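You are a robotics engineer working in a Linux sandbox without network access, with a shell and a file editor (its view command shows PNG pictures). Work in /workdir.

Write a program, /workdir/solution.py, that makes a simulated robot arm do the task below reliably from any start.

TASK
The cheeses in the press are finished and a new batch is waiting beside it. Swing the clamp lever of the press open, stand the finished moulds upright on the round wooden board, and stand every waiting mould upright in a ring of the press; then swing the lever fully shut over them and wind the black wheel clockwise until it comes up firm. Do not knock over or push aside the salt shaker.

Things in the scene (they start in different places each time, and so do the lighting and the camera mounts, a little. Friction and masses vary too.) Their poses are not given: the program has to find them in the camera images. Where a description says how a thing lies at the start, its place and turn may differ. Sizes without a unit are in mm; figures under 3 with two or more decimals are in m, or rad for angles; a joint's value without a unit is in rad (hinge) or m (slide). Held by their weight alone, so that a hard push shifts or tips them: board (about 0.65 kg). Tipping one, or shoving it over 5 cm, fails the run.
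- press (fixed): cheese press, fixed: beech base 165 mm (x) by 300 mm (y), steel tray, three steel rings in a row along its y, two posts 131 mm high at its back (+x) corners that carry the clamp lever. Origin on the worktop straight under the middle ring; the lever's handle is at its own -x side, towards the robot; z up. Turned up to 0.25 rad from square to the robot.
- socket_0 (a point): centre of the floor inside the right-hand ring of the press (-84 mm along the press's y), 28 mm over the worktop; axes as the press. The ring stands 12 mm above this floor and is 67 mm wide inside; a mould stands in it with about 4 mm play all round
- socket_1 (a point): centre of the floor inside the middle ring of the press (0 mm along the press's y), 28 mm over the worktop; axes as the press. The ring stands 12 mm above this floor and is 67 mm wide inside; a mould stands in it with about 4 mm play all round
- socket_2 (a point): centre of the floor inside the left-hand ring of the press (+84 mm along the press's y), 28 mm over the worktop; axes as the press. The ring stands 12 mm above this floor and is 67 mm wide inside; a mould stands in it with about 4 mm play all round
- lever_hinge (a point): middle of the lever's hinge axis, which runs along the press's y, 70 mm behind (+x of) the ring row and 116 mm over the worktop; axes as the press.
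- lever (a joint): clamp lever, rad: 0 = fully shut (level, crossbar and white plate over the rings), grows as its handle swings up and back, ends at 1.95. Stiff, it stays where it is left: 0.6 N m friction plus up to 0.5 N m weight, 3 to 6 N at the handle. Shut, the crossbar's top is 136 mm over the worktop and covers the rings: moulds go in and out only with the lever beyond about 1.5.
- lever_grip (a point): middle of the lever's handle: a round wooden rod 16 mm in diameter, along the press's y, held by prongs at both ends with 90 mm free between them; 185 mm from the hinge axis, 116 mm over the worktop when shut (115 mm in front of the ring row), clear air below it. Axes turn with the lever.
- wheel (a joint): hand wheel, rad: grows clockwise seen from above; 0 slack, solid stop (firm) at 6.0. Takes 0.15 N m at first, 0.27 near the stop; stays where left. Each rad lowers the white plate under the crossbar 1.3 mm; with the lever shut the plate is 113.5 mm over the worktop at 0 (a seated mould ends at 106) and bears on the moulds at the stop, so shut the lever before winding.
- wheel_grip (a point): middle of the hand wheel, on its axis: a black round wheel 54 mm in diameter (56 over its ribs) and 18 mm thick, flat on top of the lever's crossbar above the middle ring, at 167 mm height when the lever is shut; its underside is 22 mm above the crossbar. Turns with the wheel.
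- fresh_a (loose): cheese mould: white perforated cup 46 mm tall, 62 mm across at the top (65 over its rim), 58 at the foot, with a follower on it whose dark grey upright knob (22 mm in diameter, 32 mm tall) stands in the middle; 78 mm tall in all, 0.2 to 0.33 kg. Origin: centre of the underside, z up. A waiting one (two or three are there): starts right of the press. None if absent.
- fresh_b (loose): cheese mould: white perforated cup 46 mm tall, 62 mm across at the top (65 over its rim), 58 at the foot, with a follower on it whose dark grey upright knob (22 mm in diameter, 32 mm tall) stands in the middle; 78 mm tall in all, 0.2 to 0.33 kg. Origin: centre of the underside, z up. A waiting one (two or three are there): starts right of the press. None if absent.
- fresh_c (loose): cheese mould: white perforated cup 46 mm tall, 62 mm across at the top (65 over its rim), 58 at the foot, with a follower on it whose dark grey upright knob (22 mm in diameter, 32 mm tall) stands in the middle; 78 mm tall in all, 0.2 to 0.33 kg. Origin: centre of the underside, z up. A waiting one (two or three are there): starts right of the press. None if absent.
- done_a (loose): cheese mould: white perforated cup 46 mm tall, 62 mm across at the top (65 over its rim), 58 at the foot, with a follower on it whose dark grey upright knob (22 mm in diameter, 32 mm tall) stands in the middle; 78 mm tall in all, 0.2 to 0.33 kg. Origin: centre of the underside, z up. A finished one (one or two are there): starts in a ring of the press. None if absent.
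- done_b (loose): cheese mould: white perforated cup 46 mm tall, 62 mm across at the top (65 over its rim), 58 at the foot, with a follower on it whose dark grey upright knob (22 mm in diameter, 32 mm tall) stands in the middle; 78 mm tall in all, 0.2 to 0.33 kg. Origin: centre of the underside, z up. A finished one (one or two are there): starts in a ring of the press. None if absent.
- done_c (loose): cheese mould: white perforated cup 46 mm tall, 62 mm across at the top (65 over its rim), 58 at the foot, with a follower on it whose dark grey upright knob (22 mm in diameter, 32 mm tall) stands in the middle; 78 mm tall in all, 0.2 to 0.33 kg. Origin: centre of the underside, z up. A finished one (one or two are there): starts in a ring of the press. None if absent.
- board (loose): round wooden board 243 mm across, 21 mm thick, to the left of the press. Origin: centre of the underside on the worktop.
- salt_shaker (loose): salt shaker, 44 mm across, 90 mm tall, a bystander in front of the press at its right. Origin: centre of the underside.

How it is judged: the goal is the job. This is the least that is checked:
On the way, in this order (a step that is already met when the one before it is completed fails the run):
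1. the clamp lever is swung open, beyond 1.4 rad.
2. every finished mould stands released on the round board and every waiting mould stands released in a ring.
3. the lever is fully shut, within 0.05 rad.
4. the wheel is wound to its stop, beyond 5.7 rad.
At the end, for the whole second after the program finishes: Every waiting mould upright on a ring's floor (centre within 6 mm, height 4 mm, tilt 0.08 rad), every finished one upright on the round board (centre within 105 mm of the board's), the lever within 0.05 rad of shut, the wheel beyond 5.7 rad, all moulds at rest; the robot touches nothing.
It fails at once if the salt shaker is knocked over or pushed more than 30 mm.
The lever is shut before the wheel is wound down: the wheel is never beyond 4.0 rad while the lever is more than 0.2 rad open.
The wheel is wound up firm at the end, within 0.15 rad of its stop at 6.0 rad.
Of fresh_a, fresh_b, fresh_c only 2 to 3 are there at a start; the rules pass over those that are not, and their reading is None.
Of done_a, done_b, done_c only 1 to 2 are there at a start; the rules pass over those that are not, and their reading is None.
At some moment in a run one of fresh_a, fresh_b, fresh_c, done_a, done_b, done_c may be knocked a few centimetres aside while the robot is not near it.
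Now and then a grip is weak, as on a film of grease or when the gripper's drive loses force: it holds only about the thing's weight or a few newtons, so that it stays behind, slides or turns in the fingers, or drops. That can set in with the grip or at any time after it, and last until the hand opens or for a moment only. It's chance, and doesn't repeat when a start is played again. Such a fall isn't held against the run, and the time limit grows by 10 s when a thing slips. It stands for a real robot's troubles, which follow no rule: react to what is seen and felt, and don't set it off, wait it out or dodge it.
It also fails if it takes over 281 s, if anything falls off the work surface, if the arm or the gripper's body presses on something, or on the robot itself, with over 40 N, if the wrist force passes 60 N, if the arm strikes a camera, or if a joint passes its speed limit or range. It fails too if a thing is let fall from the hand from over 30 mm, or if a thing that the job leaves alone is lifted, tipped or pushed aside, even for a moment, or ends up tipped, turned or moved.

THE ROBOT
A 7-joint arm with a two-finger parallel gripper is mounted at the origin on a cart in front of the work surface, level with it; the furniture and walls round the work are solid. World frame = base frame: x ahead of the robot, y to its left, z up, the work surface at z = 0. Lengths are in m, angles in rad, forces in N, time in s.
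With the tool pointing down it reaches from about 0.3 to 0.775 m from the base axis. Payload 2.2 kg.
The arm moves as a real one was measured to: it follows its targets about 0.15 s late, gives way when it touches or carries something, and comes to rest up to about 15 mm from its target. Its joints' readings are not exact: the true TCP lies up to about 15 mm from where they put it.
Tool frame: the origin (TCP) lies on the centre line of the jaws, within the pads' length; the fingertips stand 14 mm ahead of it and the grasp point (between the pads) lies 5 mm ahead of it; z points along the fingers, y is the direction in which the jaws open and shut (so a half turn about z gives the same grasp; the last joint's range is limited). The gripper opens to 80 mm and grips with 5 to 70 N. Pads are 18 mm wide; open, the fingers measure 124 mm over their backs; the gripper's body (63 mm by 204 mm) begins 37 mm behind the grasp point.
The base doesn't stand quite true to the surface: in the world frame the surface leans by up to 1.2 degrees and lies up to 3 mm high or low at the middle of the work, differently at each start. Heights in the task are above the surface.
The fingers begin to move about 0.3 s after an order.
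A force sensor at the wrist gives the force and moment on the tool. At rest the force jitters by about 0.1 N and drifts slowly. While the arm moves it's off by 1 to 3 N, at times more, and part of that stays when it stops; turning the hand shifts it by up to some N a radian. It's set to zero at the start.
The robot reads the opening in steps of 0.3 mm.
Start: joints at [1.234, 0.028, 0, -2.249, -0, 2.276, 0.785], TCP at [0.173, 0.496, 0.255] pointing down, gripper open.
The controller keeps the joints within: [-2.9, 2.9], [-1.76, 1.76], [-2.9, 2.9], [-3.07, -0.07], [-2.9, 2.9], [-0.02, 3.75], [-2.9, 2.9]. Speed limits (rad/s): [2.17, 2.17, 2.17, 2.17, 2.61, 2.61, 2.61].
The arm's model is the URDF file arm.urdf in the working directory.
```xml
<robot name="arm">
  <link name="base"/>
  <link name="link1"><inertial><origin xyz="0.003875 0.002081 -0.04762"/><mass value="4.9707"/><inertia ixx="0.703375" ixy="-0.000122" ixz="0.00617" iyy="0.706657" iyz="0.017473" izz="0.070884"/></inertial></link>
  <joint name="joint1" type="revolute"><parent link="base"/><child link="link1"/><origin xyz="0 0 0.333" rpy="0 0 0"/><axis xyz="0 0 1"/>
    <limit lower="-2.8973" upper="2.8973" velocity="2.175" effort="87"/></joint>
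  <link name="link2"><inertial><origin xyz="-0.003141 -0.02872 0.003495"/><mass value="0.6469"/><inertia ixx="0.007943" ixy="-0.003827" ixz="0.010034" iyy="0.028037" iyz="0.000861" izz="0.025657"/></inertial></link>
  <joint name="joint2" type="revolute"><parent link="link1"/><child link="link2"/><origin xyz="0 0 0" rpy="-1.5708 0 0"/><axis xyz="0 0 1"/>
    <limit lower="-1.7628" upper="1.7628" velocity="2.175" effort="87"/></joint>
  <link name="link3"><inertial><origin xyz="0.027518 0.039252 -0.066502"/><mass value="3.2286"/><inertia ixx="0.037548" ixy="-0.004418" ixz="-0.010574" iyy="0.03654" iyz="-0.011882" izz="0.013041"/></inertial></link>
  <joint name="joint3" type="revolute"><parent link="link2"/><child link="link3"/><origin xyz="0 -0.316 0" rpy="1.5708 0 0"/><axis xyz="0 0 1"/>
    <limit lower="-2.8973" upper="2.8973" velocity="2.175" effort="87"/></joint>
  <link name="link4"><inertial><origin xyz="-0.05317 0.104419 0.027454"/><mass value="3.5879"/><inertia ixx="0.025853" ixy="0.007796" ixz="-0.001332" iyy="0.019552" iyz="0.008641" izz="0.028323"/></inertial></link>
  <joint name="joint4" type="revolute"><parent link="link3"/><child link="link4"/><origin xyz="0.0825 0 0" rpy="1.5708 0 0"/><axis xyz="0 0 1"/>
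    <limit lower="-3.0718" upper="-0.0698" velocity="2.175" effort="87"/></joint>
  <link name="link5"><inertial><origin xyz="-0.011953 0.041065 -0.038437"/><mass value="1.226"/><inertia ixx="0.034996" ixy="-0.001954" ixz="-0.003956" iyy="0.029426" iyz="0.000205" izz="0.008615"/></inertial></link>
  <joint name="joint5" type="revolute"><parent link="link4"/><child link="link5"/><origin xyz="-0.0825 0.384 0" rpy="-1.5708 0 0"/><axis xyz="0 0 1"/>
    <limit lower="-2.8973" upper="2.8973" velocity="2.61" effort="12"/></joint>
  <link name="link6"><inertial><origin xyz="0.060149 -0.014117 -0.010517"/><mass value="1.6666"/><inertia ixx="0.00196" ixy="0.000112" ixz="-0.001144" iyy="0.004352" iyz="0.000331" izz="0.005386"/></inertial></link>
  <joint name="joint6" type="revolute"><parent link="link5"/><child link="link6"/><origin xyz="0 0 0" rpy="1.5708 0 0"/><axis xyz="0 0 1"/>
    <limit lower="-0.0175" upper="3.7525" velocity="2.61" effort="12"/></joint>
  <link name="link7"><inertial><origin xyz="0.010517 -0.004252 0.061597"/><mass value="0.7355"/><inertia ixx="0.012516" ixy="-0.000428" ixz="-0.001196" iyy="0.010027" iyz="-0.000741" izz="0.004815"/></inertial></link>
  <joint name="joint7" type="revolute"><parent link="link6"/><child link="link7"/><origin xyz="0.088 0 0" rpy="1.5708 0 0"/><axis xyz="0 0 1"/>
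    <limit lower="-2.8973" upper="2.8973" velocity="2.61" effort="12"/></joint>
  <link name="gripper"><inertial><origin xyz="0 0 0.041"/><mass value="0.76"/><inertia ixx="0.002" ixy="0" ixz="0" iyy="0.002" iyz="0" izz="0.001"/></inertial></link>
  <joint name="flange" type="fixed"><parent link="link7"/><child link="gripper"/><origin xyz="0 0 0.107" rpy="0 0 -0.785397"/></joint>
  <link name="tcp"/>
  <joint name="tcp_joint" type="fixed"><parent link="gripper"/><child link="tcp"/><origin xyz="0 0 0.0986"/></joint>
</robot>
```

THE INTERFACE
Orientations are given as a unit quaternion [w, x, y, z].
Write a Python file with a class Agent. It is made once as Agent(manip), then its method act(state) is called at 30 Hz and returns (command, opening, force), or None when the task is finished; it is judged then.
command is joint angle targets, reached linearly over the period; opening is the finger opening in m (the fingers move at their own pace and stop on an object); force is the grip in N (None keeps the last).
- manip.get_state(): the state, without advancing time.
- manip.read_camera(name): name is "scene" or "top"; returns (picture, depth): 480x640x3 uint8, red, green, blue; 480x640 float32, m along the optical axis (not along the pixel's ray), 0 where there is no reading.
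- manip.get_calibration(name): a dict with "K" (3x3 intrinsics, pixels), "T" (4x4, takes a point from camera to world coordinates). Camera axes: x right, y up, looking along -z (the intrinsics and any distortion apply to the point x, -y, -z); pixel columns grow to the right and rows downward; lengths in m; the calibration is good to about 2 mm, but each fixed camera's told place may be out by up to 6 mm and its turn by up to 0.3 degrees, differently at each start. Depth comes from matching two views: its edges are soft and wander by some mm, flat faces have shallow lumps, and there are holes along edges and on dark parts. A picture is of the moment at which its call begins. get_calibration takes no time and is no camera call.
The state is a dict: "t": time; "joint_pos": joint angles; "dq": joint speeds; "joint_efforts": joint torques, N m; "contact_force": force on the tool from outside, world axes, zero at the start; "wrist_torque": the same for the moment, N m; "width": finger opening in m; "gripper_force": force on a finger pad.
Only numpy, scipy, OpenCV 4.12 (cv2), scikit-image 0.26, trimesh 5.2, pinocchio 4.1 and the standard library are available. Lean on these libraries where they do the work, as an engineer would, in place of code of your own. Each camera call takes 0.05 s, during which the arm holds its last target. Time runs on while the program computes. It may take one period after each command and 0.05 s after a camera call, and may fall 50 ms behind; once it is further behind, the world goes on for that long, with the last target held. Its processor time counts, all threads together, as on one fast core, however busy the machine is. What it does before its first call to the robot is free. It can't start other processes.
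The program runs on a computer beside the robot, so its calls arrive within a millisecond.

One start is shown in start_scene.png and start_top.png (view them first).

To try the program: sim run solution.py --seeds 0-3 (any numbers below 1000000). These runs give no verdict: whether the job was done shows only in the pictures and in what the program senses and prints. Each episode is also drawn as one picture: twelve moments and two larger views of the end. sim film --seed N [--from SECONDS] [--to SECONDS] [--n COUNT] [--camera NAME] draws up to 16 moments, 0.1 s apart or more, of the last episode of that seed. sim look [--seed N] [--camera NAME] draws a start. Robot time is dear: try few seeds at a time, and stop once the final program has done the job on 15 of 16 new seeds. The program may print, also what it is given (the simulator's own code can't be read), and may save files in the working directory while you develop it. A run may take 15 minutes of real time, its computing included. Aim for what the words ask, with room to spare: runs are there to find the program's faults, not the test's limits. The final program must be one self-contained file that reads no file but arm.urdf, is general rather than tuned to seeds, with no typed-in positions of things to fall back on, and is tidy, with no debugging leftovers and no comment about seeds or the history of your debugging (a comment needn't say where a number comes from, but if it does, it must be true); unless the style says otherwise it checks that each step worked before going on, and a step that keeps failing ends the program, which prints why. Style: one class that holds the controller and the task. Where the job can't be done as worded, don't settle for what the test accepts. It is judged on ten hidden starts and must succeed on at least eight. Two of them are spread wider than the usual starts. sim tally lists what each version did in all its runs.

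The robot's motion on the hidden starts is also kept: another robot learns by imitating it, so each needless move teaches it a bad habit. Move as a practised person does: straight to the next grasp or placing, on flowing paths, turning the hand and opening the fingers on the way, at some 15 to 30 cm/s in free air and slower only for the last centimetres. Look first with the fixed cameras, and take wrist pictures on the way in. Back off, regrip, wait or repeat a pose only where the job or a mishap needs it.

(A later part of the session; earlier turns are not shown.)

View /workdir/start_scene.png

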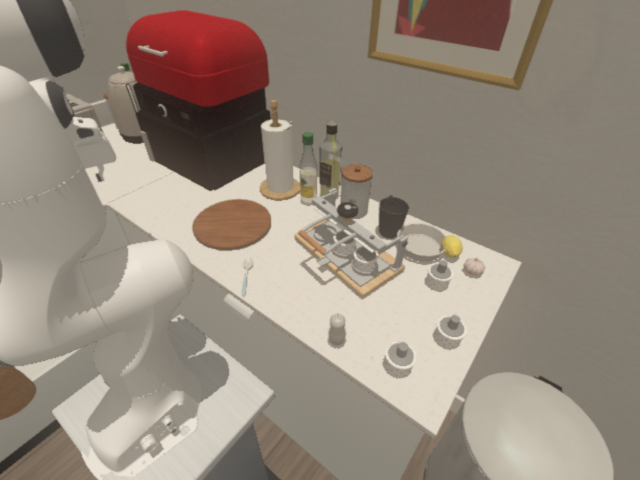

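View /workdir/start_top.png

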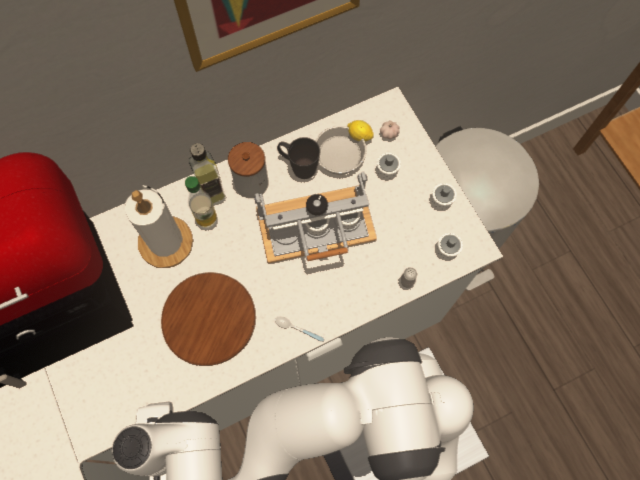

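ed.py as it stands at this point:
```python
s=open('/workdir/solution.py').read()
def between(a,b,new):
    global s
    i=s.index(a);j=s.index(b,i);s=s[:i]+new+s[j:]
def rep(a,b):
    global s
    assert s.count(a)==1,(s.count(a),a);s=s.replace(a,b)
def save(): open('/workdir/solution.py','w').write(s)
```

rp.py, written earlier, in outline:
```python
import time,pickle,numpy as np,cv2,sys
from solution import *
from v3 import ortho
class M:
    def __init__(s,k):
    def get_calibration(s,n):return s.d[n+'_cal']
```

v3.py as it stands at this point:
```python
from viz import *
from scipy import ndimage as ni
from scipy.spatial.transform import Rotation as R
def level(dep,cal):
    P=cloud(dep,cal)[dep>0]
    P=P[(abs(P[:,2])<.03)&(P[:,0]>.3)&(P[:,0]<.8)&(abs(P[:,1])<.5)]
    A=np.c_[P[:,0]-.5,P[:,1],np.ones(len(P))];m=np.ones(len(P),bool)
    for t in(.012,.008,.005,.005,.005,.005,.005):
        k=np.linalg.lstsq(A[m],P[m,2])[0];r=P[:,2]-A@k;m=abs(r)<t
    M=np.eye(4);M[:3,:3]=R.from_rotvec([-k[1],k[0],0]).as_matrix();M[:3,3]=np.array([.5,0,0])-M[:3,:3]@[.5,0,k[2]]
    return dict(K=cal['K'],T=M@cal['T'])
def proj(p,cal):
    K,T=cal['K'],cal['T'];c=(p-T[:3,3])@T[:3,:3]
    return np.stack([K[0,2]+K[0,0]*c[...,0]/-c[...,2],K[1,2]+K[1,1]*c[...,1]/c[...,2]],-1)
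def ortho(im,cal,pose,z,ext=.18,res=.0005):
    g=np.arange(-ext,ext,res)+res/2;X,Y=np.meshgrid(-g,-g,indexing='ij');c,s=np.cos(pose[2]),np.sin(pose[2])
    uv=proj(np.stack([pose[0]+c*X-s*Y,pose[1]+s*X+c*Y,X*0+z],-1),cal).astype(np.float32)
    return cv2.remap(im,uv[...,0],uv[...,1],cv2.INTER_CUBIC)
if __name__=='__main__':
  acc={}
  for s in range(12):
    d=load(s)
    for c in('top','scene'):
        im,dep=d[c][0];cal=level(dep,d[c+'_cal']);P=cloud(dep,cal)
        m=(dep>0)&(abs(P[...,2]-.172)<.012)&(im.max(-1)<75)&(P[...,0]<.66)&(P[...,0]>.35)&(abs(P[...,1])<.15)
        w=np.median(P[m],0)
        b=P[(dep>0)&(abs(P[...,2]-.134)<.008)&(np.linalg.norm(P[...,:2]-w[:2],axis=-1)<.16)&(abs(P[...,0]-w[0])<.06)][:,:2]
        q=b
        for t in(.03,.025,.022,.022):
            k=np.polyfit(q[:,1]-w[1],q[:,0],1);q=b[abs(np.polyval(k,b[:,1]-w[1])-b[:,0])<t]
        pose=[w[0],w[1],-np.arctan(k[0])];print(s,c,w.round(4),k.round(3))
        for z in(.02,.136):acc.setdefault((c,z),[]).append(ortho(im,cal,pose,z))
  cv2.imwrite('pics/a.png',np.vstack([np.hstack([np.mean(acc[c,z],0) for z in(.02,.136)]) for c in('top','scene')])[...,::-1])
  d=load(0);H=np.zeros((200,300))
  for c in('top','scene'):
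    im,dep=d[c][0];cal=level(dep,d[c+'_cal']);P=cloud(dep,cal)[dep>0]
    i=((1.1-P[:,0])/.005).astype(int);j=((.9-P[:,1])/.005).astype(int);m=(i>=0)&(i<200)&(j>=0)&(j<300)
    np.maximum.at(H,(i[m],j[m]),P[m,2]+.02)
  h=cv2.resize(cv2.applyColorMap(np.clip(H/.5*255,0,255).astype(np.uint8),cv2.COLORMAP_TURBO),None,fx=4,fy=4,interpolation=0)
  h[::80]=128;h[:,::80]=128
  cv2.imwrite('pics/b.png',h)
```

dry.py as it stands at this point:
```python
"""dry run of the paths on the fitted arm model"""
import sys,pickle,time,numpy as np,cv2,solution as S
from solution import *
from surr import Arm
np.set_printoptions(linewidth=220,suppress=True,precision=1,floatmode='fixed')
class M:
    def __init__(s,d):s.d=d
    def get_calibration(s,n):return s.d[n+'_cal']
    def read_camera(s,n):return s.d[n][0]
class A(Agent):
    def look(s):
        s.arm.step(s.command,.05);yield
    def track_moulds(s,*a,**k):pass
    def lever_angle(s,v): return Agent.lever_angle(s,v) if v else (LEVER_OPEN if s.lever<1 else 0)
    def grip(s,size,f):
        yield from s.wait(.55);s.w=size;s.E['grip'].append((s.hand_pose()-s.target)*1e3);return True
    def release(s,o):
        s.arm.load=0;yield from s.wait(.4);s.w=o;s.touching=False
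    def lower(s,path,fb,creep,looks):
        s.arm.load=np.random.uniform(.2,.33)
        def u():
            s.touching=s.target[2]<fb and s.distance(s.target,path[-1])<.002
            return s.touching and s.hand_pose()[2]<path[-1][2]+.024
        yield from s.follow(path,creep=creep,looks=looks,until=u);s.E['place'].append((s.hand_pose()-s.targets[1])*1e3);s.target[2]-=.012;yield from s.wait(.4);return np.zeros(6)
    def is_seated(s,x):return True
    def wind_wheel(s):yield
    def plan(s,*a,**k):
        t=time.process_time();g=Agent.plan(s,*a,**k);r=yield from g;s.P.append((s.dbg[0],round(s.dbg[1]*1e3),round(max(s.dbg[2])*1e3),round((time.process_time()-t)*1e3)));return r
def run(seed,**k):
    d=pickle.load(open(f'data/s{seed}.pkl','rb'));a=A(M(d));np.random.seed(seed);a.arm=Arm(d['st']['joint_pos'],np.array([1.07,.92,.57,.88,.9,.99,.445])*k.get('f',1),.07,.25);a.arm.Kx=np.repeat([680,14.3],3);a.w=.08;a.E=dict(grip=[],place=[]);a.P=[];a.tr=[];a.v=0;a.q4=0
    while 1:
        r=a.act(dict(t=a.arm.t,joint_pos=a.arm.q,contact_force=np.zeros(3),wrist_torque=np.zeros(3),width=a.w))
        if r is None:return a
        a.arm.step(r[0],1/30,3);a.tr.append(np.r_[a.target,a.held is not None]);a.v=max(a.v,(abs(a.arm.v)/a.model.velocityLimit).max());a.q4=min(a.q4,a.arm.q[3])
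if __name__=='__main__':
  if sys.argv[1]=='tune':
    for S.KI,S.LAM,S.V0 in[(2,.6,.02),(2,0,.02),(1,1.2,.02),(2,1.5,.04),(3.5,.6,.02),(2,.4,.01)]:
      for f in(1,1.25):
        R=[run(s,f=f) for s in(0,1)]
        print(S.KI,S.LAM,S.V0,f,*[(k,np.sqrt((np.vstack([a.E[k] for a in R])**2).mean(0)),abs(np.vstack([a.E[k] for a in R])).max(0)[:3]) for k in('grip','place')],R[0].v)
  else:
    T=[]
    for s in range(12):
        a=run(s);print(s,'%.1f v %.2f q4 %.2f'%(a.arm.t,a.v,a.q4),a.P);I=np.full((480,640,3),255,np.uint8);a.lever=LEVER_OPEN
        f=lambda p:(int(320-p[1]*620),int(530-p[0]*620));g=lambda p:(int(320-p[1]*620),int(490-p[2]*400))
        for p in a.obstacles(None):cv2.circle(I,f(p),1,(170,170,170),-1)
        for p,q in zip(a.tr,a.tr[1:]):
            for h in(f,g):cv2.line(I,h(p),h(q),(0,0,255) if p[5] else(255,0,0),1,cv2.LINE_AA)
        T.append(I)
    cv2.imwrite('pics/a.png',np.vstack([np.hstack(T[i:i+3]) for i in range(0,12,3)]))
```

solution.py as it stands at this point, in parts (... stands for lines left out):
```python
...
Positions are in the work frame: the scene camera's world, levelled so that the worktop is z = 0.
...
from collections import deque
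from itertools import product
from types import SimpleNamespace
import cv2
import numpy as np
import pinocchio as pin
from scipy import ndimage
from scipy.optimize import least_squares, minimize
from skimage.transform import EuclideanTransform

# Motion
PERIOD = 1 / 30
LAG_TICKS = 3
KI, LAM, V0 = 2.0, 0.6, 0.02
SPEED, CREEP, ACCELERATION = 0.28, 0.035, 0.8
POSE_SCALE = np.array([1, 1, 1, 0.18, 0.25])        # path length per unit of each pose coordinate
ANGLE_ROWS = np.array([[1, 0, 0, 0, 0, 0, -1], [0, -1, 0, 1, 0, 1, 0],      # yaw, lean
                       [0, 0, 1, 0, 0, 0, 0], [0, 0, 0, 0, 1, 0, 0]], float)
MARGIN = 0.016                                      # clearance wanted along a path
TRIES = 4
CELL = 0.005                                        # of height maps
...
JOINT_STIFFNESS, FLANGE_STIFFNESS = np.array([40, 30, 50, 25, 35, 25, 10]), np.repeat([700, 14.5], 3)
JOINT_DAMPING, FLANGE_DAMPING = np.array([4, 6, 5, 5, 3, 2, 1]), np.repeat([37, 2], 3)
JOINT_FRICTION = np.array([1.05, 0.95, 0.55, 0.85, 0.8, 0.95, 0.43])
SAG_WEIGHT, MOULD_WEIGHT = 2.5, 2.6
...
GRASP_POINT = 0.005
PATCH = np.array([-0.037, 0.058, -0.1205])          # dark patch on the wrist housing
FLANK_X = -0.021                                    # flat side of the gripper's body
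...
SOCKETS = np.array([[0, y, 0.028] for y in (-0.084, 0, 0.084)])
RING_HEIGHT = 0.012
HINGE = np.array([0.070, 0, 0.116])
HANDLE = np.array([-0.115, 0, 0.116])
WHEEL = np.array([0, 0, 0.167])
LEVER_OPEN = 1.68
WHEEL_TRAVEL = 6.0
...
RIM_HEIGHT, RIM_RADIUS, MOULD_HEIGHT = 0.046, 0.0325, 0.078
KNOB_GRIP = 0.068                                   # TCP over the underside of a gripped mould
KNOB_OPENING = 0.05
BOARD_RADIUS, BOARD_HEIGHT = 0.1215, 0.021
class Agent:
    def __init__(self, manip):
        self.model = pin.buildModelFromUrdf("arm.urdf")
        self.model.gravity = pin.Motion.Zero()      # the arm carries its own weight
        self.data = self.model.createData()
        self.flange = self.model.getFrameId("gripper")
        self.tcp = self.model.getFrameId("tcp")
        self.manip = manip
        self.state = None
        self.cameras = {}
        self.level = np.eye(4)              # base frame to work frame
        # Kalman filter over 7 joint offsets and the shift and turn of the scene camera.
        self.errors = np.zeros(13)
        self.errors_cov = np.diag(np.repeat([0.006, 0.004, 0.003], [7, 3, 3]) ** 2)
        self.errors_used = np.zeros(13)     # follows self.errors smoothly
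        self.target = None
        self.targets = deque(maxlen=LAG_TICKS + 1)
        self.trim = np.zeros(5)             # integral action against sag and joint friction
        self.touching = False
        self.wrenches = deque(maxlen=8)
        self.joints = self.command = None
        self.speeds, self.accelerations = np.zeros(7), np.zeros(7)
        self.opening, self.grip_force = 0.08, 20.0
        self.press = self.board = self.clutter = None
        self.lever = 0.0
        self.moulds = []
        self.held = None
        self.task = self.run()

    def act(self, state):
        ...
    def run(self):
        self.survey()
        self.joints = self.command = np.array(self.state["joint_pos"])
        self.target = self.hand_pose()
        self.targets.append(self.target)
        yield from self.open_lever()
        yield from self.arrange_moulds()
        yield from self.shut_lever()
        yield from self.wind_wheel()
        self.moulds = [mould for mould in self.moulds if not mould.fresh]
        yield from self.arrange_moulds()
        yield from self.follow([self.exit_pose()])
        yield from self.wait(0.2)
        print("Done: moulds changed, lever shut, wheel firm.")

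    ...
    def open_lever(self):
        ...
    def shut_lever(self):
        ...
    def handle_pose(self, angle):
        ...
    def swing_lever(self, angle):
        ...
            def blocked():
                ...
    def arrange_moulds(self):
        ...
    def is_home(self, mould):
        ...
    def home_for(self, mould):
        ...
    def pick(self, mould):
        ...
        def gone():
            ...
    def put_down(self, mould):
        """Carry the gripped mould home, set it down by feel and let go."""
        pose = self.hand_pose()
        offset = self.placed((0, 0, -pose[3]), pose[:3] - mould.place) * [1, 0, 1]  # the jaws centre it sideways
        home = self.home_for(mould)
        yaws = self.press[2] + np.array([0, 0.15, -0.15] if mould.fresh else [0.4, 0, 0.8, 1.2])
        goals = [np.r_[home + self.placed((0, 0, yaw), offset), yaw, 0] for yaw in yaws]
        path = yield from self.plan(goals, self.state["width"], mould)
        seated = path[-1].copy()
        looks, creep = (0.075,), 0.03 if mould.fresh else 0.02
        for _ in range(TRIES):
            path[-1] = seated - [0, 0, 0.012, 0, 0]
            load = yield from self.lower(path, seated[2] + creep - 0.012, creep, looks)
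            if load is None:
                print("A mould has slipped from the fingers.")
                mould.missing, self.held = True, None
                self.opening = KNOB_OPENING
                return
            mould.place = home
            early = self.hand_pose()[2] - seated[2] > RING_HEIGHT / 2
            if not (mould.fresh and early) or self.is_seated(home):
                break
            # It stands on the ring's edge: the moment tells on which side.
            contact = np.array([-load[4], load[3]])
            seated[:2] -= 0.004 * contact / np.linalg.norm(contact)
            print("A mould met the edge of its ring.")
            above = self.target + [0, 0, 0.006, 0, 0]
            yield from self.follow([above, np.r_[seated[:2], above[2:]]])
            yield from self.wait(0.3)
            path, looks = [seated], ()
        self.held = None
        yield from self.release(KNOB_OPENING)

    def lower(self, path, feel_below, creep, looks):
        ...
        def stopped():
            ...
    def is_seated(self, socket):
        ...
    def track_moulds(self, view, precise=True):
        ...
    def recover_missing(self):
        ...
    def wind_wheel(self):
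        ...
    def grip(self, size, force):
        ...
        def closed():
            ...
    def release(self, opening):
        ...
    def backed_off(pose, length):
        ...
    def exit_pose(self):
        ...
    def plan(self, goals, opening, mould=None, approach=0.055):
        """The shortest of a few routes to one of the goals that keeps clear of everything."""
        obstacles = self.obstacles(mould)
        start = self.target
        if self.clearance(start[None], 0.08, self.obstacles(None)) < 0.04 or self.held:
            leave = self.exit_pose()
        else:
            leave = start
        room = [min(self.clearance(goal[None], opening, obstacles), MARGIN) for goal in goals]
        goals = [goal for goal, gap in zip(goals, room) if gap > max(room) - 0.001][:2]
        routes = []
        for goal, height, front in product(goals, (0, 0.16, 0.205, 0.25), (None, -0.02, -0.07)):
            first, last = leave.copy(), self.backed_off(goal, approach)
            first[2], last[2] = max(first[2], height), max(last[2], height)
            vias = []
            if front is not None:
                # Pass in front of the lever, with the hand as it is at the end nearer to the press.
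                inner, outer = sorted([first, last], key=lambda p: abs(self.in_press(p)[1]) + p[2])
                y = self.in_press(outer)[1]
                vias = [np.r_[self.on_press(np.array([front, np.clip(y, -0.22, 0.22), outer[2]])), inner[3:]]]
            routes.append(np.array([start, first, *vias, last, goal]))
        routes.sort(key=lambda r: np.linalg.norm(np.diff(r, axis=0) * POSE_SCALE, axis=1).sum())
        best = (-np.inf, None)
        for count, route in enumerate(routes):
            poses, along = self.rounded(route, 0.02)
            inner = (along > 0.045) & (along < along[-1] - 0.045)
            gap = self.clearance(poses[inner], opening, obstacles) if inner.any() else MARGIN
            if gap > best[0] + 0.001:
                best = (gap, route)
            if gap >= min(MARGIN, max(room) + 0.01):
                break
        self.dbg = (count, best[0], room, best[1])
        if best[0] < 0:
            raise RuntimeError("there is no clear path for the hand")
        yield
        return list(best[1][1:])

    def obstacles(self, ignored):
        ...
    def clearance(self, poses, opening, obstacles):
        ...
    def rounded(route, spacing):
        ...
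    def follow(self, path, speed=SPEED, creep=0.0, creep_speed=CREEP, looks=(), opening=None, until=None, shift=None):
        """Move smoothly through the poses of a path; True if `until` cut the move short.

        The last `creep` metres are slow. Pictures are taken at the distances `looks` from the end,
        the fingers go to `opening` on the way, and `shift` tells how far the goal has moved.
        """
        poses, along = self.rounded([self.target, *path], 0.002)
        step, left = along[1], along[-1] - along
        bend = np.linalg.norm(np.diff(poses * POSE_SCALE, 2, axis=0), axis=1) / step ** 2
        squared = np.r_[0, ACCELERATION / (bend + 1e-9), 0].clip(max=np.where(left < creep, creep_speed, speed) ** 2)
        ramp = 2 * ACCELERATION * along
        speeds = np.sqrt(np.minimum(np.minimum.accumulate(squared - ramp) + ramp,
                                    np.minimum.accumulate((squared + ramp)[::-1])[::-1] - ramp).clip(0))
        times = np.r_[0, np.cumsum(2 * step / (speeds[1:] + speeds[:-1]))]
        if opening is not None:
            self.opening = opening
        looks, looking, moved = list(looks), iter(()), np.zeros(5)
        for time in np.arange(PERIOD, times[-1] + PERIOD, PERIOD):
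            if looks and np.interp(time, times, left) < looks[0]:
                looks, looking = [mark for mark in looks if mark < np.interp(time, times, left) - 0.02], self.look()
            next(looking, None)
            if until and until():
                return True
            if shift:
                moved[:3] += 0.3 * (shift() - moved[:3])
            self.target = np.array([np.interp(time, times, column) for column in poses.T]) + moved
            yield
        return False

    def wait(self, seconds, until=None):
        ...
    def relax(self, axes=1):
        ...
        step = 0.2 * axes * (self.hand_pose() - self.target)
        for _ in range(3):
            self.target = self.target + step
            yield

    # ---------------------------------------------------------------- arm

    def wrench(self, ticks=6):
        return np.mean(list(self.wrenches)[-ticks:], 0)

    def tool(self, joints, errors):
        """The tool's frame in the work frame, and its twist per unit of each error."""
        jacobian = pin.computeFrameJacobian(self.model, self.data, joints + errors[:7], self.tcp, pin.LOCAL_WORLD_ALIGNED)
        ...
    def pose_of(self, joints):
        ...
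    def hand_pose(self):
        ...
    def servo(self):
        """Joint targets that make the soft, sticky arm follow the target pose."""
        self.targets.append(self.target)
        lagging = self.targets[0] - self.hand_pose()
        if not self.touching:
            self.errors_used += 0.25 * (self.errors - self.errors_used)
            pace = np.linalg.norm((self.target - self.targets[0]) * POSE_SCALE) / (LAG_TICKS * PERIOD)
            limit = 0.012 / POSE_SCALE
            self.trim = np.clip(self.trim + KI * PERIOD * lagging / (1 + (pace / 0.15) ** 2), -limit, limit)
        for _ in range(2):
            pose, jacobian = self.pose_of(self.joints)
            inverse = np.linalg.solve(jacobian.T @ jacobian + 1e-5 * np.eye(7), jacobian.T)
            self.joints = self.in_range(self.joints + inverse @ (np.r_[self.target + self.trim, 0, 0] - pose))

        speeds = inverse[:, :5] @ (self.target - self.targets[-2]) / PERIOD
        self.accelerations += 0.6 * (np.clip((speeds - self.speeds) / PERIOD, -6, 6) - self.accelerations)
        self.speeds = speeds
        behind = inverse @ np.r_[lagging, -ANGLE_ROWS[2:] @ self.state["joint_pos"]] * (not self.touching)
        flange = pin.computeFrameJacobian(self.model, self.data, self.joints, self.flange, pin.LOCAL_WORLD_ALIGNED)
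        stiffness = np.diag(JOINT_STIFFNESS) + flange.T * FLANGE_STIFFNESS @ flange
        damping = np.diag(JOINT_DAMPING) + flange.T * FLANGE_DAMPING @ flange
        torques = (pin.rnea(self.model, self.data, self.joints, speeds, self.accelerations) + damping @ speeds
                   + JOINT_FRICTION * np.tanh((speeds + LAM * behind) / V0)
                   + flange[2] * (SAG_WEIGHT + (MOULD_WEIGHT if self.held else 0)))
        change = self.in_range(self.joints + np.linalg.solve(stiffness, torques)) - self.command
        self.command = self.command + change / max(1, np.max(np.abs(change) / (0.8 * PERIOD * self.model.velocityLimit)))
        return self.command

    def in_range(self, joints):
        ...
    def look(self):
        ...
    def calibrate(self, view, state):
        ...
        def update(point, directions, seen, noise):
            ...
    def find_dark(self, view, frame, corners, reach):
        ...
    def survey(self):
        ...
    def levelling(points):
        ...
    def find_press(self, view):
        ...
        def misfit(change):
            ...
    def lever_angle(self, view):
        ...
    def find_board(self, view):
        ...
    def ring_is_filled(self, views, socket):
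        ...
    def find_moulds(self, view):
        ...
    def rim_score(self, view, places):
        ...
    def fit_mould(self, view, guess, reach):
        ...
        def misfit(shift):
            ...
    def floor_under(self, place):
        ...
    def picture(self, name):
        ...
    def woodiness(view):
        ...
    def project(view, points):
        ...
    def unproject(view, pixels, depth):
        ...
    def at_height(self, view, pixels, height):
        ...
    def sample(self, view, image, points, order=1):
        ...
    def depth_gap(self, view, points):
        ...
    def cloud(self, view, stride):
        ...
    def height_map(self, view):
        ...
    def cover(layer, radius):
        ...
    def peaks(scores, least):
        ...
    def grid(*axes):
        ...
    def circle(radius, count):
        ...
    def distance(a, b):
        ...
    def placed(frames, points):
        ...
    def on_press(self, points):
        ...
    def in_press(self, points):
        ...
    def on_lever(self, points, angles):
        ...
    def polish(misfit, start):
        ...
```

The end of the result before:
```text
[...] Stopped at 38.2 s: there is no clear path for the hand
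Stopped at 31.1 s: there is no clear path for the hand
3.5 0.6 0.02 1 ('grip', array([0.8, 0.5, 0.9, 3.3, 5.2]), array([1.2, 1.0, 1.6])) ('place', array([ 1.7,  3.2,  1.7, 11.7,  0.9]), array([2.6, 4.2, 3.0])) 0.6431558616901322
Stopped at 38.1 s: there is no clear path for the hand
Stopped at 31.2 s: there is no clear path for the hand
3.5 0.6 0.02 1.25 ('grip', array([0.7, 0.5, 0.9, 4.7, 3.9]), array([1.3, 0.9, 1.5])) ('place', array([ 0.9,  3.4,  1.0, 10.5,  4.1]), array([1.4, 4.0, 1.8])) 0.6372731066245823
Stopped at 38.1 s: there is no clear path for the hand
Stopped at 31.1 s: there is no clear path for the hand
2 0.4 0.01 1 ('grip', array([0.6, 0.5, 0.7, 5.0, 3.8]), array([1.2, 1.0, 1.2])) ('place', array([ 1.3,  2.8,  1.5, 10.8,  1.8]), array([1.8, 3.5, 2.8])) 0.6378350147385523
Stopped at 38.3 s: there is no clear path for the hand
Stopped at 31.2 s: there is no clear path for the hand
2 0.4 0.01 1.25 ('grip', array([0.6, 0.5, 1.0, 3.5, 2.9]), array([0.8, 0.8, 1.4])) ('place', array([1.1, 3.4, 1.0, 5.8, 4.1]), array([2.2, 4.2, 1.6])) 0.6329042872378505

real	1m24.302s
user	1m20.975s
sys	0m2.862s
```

```bash
cd /workdir; export OMP_NUM_THREADS=1 OPENBLAS_NUM_THREADS=1; python3 - <<'E'
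from ed import *
rep("LAG_TICKS = 3\nKI, LAM, V0 = 2.0, 0.6, 0.02","LAG = 0.1\nKI, LAM, V0 = 1.2, 1.2, 0.02")
rep("deque(maxlen=LAG_TICKS + 1)","deque(maxlen=6)      # recent (time, *target)")
rep("        self.targets.append(self.target)\n        yield from self.open","        self.targets.append(np.r_[self.now() - PERIOD, self.target])\n        yield from self.open")
between("        self.targets.append(self.target)\n        lagging","            limit = 0.012",'''        before = self.targets[-1]
        elapsed = max(self.now() - before[0], PERIOD)
        self.targets.append(np.r_[before[0] + elapsed, self.target])
        times, *columns = np.transpose(self.targets)
        due = np.array([np.interp(self.state["t"] - LAG, times, column) for column in columns])
        lagging = due - self.hand_pose()
        if not self.touching:
            self.errors_used += 0.25 * (self.errors - self.errors_used)
            pace = np.linalg.norm((self.target - due) * POSE_SCALE) / LAG
''')
rep("(self.target - self.targets[-2]) / PERIOD","(self.target - before[1:]) / elapsed")
rep("(speeds - self.speeds) / PERIOD","(speeds - self.speeds) / elapsed")
rep("    def wrench(self",'''    def now(self):
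        return self.manip.get_state()["t"]

    def wrench(self''')
between("        for time in np.arange(PERIOD","    def wait(",'''        time, clock = 0.0, self.now()
        while time < times[-1]:
            if looks and np.interp(time, times, left) < looks[0]:
                looks, looking = [mark for mark in looks if mark < np.interp(time, times, left) - 0.02], self.look()
            next(looking, None)
            if until and until():
                return True
            if shift:
                moved[:3] += 0.2 * (shift() - moved[:3])
            time, clock = time + np.clip(self.now() - clock, PERIOD, 0.09), self.now()
            self.target = np.array([np.interp(time, times, column) for column in poses.T]) + moved
            yield
        return False

''')
rep("(0, 0.16, 0.205, 0.25)","(0, 0.16, 0.205, 0.25, 0.32)")
rep("looks, creep = (0.075,), 0.03 if","looks, creep = (0.12,), 0.03 if")
save()
E
sed -i 's/s.targets\[1\]/s.targets[3][1:]/; s/    def get_calibration(s,n)/    def get_state(s):return dict(t=s.a.arm.t)\n&/; s/a=A(M(d));/a=A(M(d));a.manip.a=a;/; s/in\[(2,.6.*\]:/in[(1.2,1.2,.02),(.6,1.2,.02),(1.2,2.5,.02)]:/' dry.py
python3 dry.py tune | grep -v Done & python3 dry.py all | grep -v Done; wait
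cat > t5.py <<'E'
from rp import *
m=M('-0.0199');a=Agent(m);a.survey();T=[]
for i,k in((4,1),(5,1),(6,2),(8,2),(22,2),(22,1),(25,0),(26,0),(19,2)):
    m.i=i;v=a.picture('scene');g=a.on_press(SOCKETS)[k];G=g+a.grid(*[np.arange(-.03,.03,.001)]*2,[0]);sc=a.rim_score(v,G);c=G[sc.argmax()]+[0,0,.046]
    r=a.circle(.022,32);r=r[r@(v.camera.T[:3,3]-c)>0]
    print(i,'%.2f'%sc.max(),(c-g)*1e3,a.depth_gap(v,c+r)*-600,a.depth_gap(v,c+a.circle(.005,6)+[0,0,.022])*-600,a.fit_mould(v,g,.021))
    T.append(ortho(v.colour,vars(v.camera),[*g[:2],0],.074,.064,.0004)[:320,:320,::-1])
cv2.imwrite('pics/b.png',np.vstack([np.hstack(T[i:i+3]) for i in(0,3,6)]))
E
python3 t5.py
```

View /workdir/pics/a.png

View /workdir/pics/b.png

```text
Stopped at 37.2 s: there is no clear path for the hand
0 37.2 v 0.67 q4 -2.95 [(0, 34, -10, 21), (4, 19, 9, 46), (0, 31, 16, 25), (0, 21, 16, 22), (0, 31, 16, 25), (12, 21, 16, 94), (9, 24, 4, 67), (0, 25, 16, 29), (0, 24, 3, 26), (0, 22, 16, 27), (0, 29, 3, 25)]
Stopped at 30.4 s: there is no clear path for the hand
1 30.4 v 0.66 q4 -2.94 [(0, 30, -10, 19), (4, 19, 16, 44), (0, 31, 16, 20), (0, 22, 16, 24), (0, 31, 16, 25), (0, 18, 16, 26), (0, 24, 3, 25), (0, 23, 16, 24), (0, 29, 3, 19)]
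Stopped at 26.6 s: there is no clear path for the hand
2 26.6 v 0.56 q4 -2.97 [(0, 33, -10, 13), (4, 21, 16, 31), (0, 31, 16, 21), (19, 21, 16, 147), (6, 19, 4, 47), (0, 23, 16, 26), (0, 30, 3, 14)]
Stopped at 24.8 s: there is no clear path for the hand
3 24.8 v 0.66 q4 -3.02 [(0, 33, -11, 12), (4, 19, 16, 48), (0, 31, 16, 27), (0, 20, 16, 27), (8, 26, 4, 50), (0, 23, 16, 20), (0, 27, 3, 21)]
Stopped at 30.9 s: there is no clear path for the hand
4 30.9 v 0.67 q4 -2.94 [(0, 35, -10, 11), (4, 19, 16, 41), (0, 31, 16, 25), (0, 21, 16, 22), (0, 31, 16, 21), (0, 18, 16, 26), (2, 13, 3, 38), (0, 24, 16, 37), (0, 26, 3, 24)]
Stopped at 31.7 s: there is no clear path for the hand
5 31.7 v 0.64 q4 -2.89 [(0, 34, -10, 14), (4, 18, 9, 43), (0, 31, 16, 25), (0, 21, 16, 19), (0, 31, 16, 20), (0, 17, 16, 27), (1, 21, 3, 32), (0, 24, 16, 25), (0, 30, 3, 26)]
Stopped at 36.6 s: there is no clear path for the hand
6 36.6 v 0.63 q4 -2.94 [(0, 35, -11, 16), (4, 18, 9, 42), (0, 31, 16, 29), (0, 21, 16, 21), (0, 31, 16, 24), (0, 18, 16, 30), (0, 15, 3, 22), (2, 21, 16, 32), (2, 15, 2, 30), (0, 23, 16, 27), (0, 29, 3, 20)]
Stopped at 37.4 s: there is no clear path for the hand
7 37.4 v 0.67 q4 -2.90 [(0, 35, -10, 17), (4, 19, 16, 48), (0, 31, 16, 27), (0, 21, 16, 24), (0, 31, 16, 29), (0, 18, 16, 26), (0, 18, 3, 27), (0, 17, 16, 28), (0, 17, 3, 21), (0, 23, 16, 29), (0, 31, 3, 26)]
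Stopped at 30.5 s: there is no clear path for the hand
8 30.5 v 0.66 q4 -2.94 [(0, 33, -11, 34), (4, 19, 9, 44), (0, 32, 16, 27), (0, 23, 16, 22), (0, 31, 16, 23), (0, 19, 16, 28), (0, 24, 3, 25), (0, 24, 16, 27), (0, 29, 3, 21)]
Stopped at 26.0 s: there is no clear path for the hand
9 26.0 v 0.55 q4 -2.94 [(0, 31, -11, 19), (4, 21, 16, 42), (0, 31, 16, 26), (0, 20, 16, 31), (5, 13, 4, 42), (0, 23, 16, 30), (0, 29, 3, 23)]
Stopped at 37.5 s: there is no clear path for the hand
10 37.5 v 0.67 q4 -2.89 [(0, 34, -10, 17), (4, 19, 16, 46), (0, 29, 16, 24), (0, 21, 16, 21), (0, 29, 7, 25), (0, 18, 16, 23), (2, 14, 3, 29), (0, 23, 16, 28), (0, 23, 3, 25), (0, 24, 16, 24), (0, 30, 3, 22)]
Stopped at 32.5 s: there is no clear path for the hand
11 32.5 v 0.57 q4 -2.96 [(0, 34, -10, 17), (4, 21, 16, 40), (0, 31, 16, 27), (14, 24, 16, 121), (7, 13, 3, 59), (0, 24, 16, 30), (0, 24, 3, 29), (0, 23, 16, 23), (0, 29, 3, 22)]
Stopped at 37.2 s: there is no clear path for the hand
Stopped at 30.4 s: there is no clear path for the hand
1.2 1.2 0.02 1 ('grip', array([0.8, 0.5, 0.7, 4.8, 3.3]), array([1.2, 0.9, 1.3])) ('place', array([1.1, 0.7, 3.3, 8.1, 3.0]), array([1.7, 1.3, 4.5])) 0.672447419215486
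Stopped at 37.3 s: there is no clear path for the hand
Stopped at 30.4 s: there is no clear path for the hand
1.2 1.2 0.02 1.25 ('grip', array([0.3, 0.7, 0.9, 5.6, 1.1]), array([0.7, 1.5, 1.7])) ('place', array([1.4, 0.5, 2.5, 5.5, 4.5]), array([2.5, 0.7, 3.8])) 0.6740823029773265
Stopped at 37.2 s: there is no clear path for the hand
Stopped at 30.4 s: there is no clear path for the hand
0.6 1.2 0.02 1 ('grip', array([0.6, 0.6, 0.6, 5.9, 2.5]), array([1.0, 1.0, 1.3])) ('place', array([1.1, 0.7, 3.2, 7.4, 2.5]), array([1.6, 1.2, 4.4])) 0.6708334769903282
Stopped at 37.3 s: there is no clear path for the hand
Stopped at 30.4 s: there is no clear path for the hand
0.6 1.2 0.02 1.25 ('grip', array([0.4, 0.8, 0.9, 6.9, 1.1]), array([0.8, 1.3, 1.8])) ('place', array([1.4, 0.4, 2.5, 3.5, 3.9]), array([2.2, 0.7, 3.8])) 0.6723054014336681
Stopped at 37.2 s: there is no clear path for the hand
Stopped at 30.4 s: there is no clear path for the hand
1.2 2.5 0.02 1 ('grip', array([0.8, 0.4, 0.6, 3.1, 3.4]), array([1.3, 0.7, 1.2])) ('place', array([1.1, 0.7, 3.3, 6.3, 3.0]), array([1.6, 1.4, 4.5])) 0.6726431802022688
Stopped at 37.3 s: there is no clear path for the hand
Stopped at 30.4 s: there is no clear path for the hand
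1.2 2.5 0.02 1.25 ('grip', array([0.4, 0.7, 0.7, 4.6, 1.4]), array([0.9, 1.3, 1.3])) ('place', array([1.3, 0.5, 2.5, 4.8, 4.5]), array([2.4, 0.8, 3.8])) 0.674456374882428
4 0.79 [ 0.0  2.0 46.0] [ 0.9  2.0  2.4  1.8  4.0  1.1  2.1  2.8 -0.1  2.9 -0.1 -1.4  1.2  1.2 -1.0 -1.4] [ nan -2.2  6.4  3.3 -8.9  nan] [ 0.6 -0.0  0.0]
5 0.80 [ 0.0  2.0 46.0] [ 3.6  3.3  1.4  1.2  2.1  1.2  1.5  1.5 -0.7  0.9  1.5  1.1  0.9  1.7 -2.6 -2.3] [ 4.7  7.0  5.8  3.8  2.4 -4.2] [ 0.6 -0.0  0.0]
6 0.79 [ 2.0  3.0 46.0] [-0.8 -0.7 -0.5 -1.4 -3.0 -2.3  1.5  1.6  2.5  1.5  3.3  1.7  2.8  3.6  3.5 -0.8] [ 8.9  1.8 -6.6  0.9  2.8  3.7] [0.6 0.1 0.0]
8 0.80 [ 2.0  3.0 46.0] [ 3.3  2.9  3.3  2.8  2.6  1.1  0.9  1.5  1.2  1.5  0.8 -0.5  1.3  1.8 -0.9 -0.2] [ 8.2  5.4 -2.8  1.1  1.4  3.7] [0.6 0.1 0.0]
22 0.81 [-4.0  2.0 46.0] [ 0.8  1.3  1.8  0.2  1.1 -0.5  0.1  0.6 -2.3 -0.0  1.6 -1.5  0.4 -1.1  2.3  8.5] [10.5  9.4  4.4  4.6  4.9  6.2] [0.6 0.1 0.0]
22 0.52 [-4.0 -2.0 46.0] [ 2.2  2.7  1.8  3.7  1.9  2.8  0.8 -0.8 -0.5  1.5  4.0  3.3  6.6  5.6  3.8 -3.6] [-0.8 10.8  7.3  4.3 -1.6 -4.6] None
25 0.69 [ 1.0  7.0 46.0] [12.4 13.6 12.6 14.3 14.5 13.1 11.4 11.4 12.9 12.9 13.1 11.5 10.6 13.3 13.7 17.0] [19.8 19.0 15.8 13.0 15.6 16.7] [ 0.5 -0.1  0.0]
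26 0.57 [-5.0  1.0 46.0] [ 2.1  2.3  1.1  1.2  2.0  2.0  1.4  1.3  2.2  1.4  1.1  3.9  5.7  7.4  8.6 13.8] [6.6 9.8 5.0 3.1 3.9 1.8] [ 0.5 -0.1  0.0]
19 0.54 [-4.0  3.0 46.0] [ 4.3  5.0  2.9  2.7  4.0  4.9  3.6  3.2  0.1  2.2  1.4  6.5  6.2  5.1  8.8 14.0] [9.8 7.1 5.2 1.8 2.7 5.4] None
```

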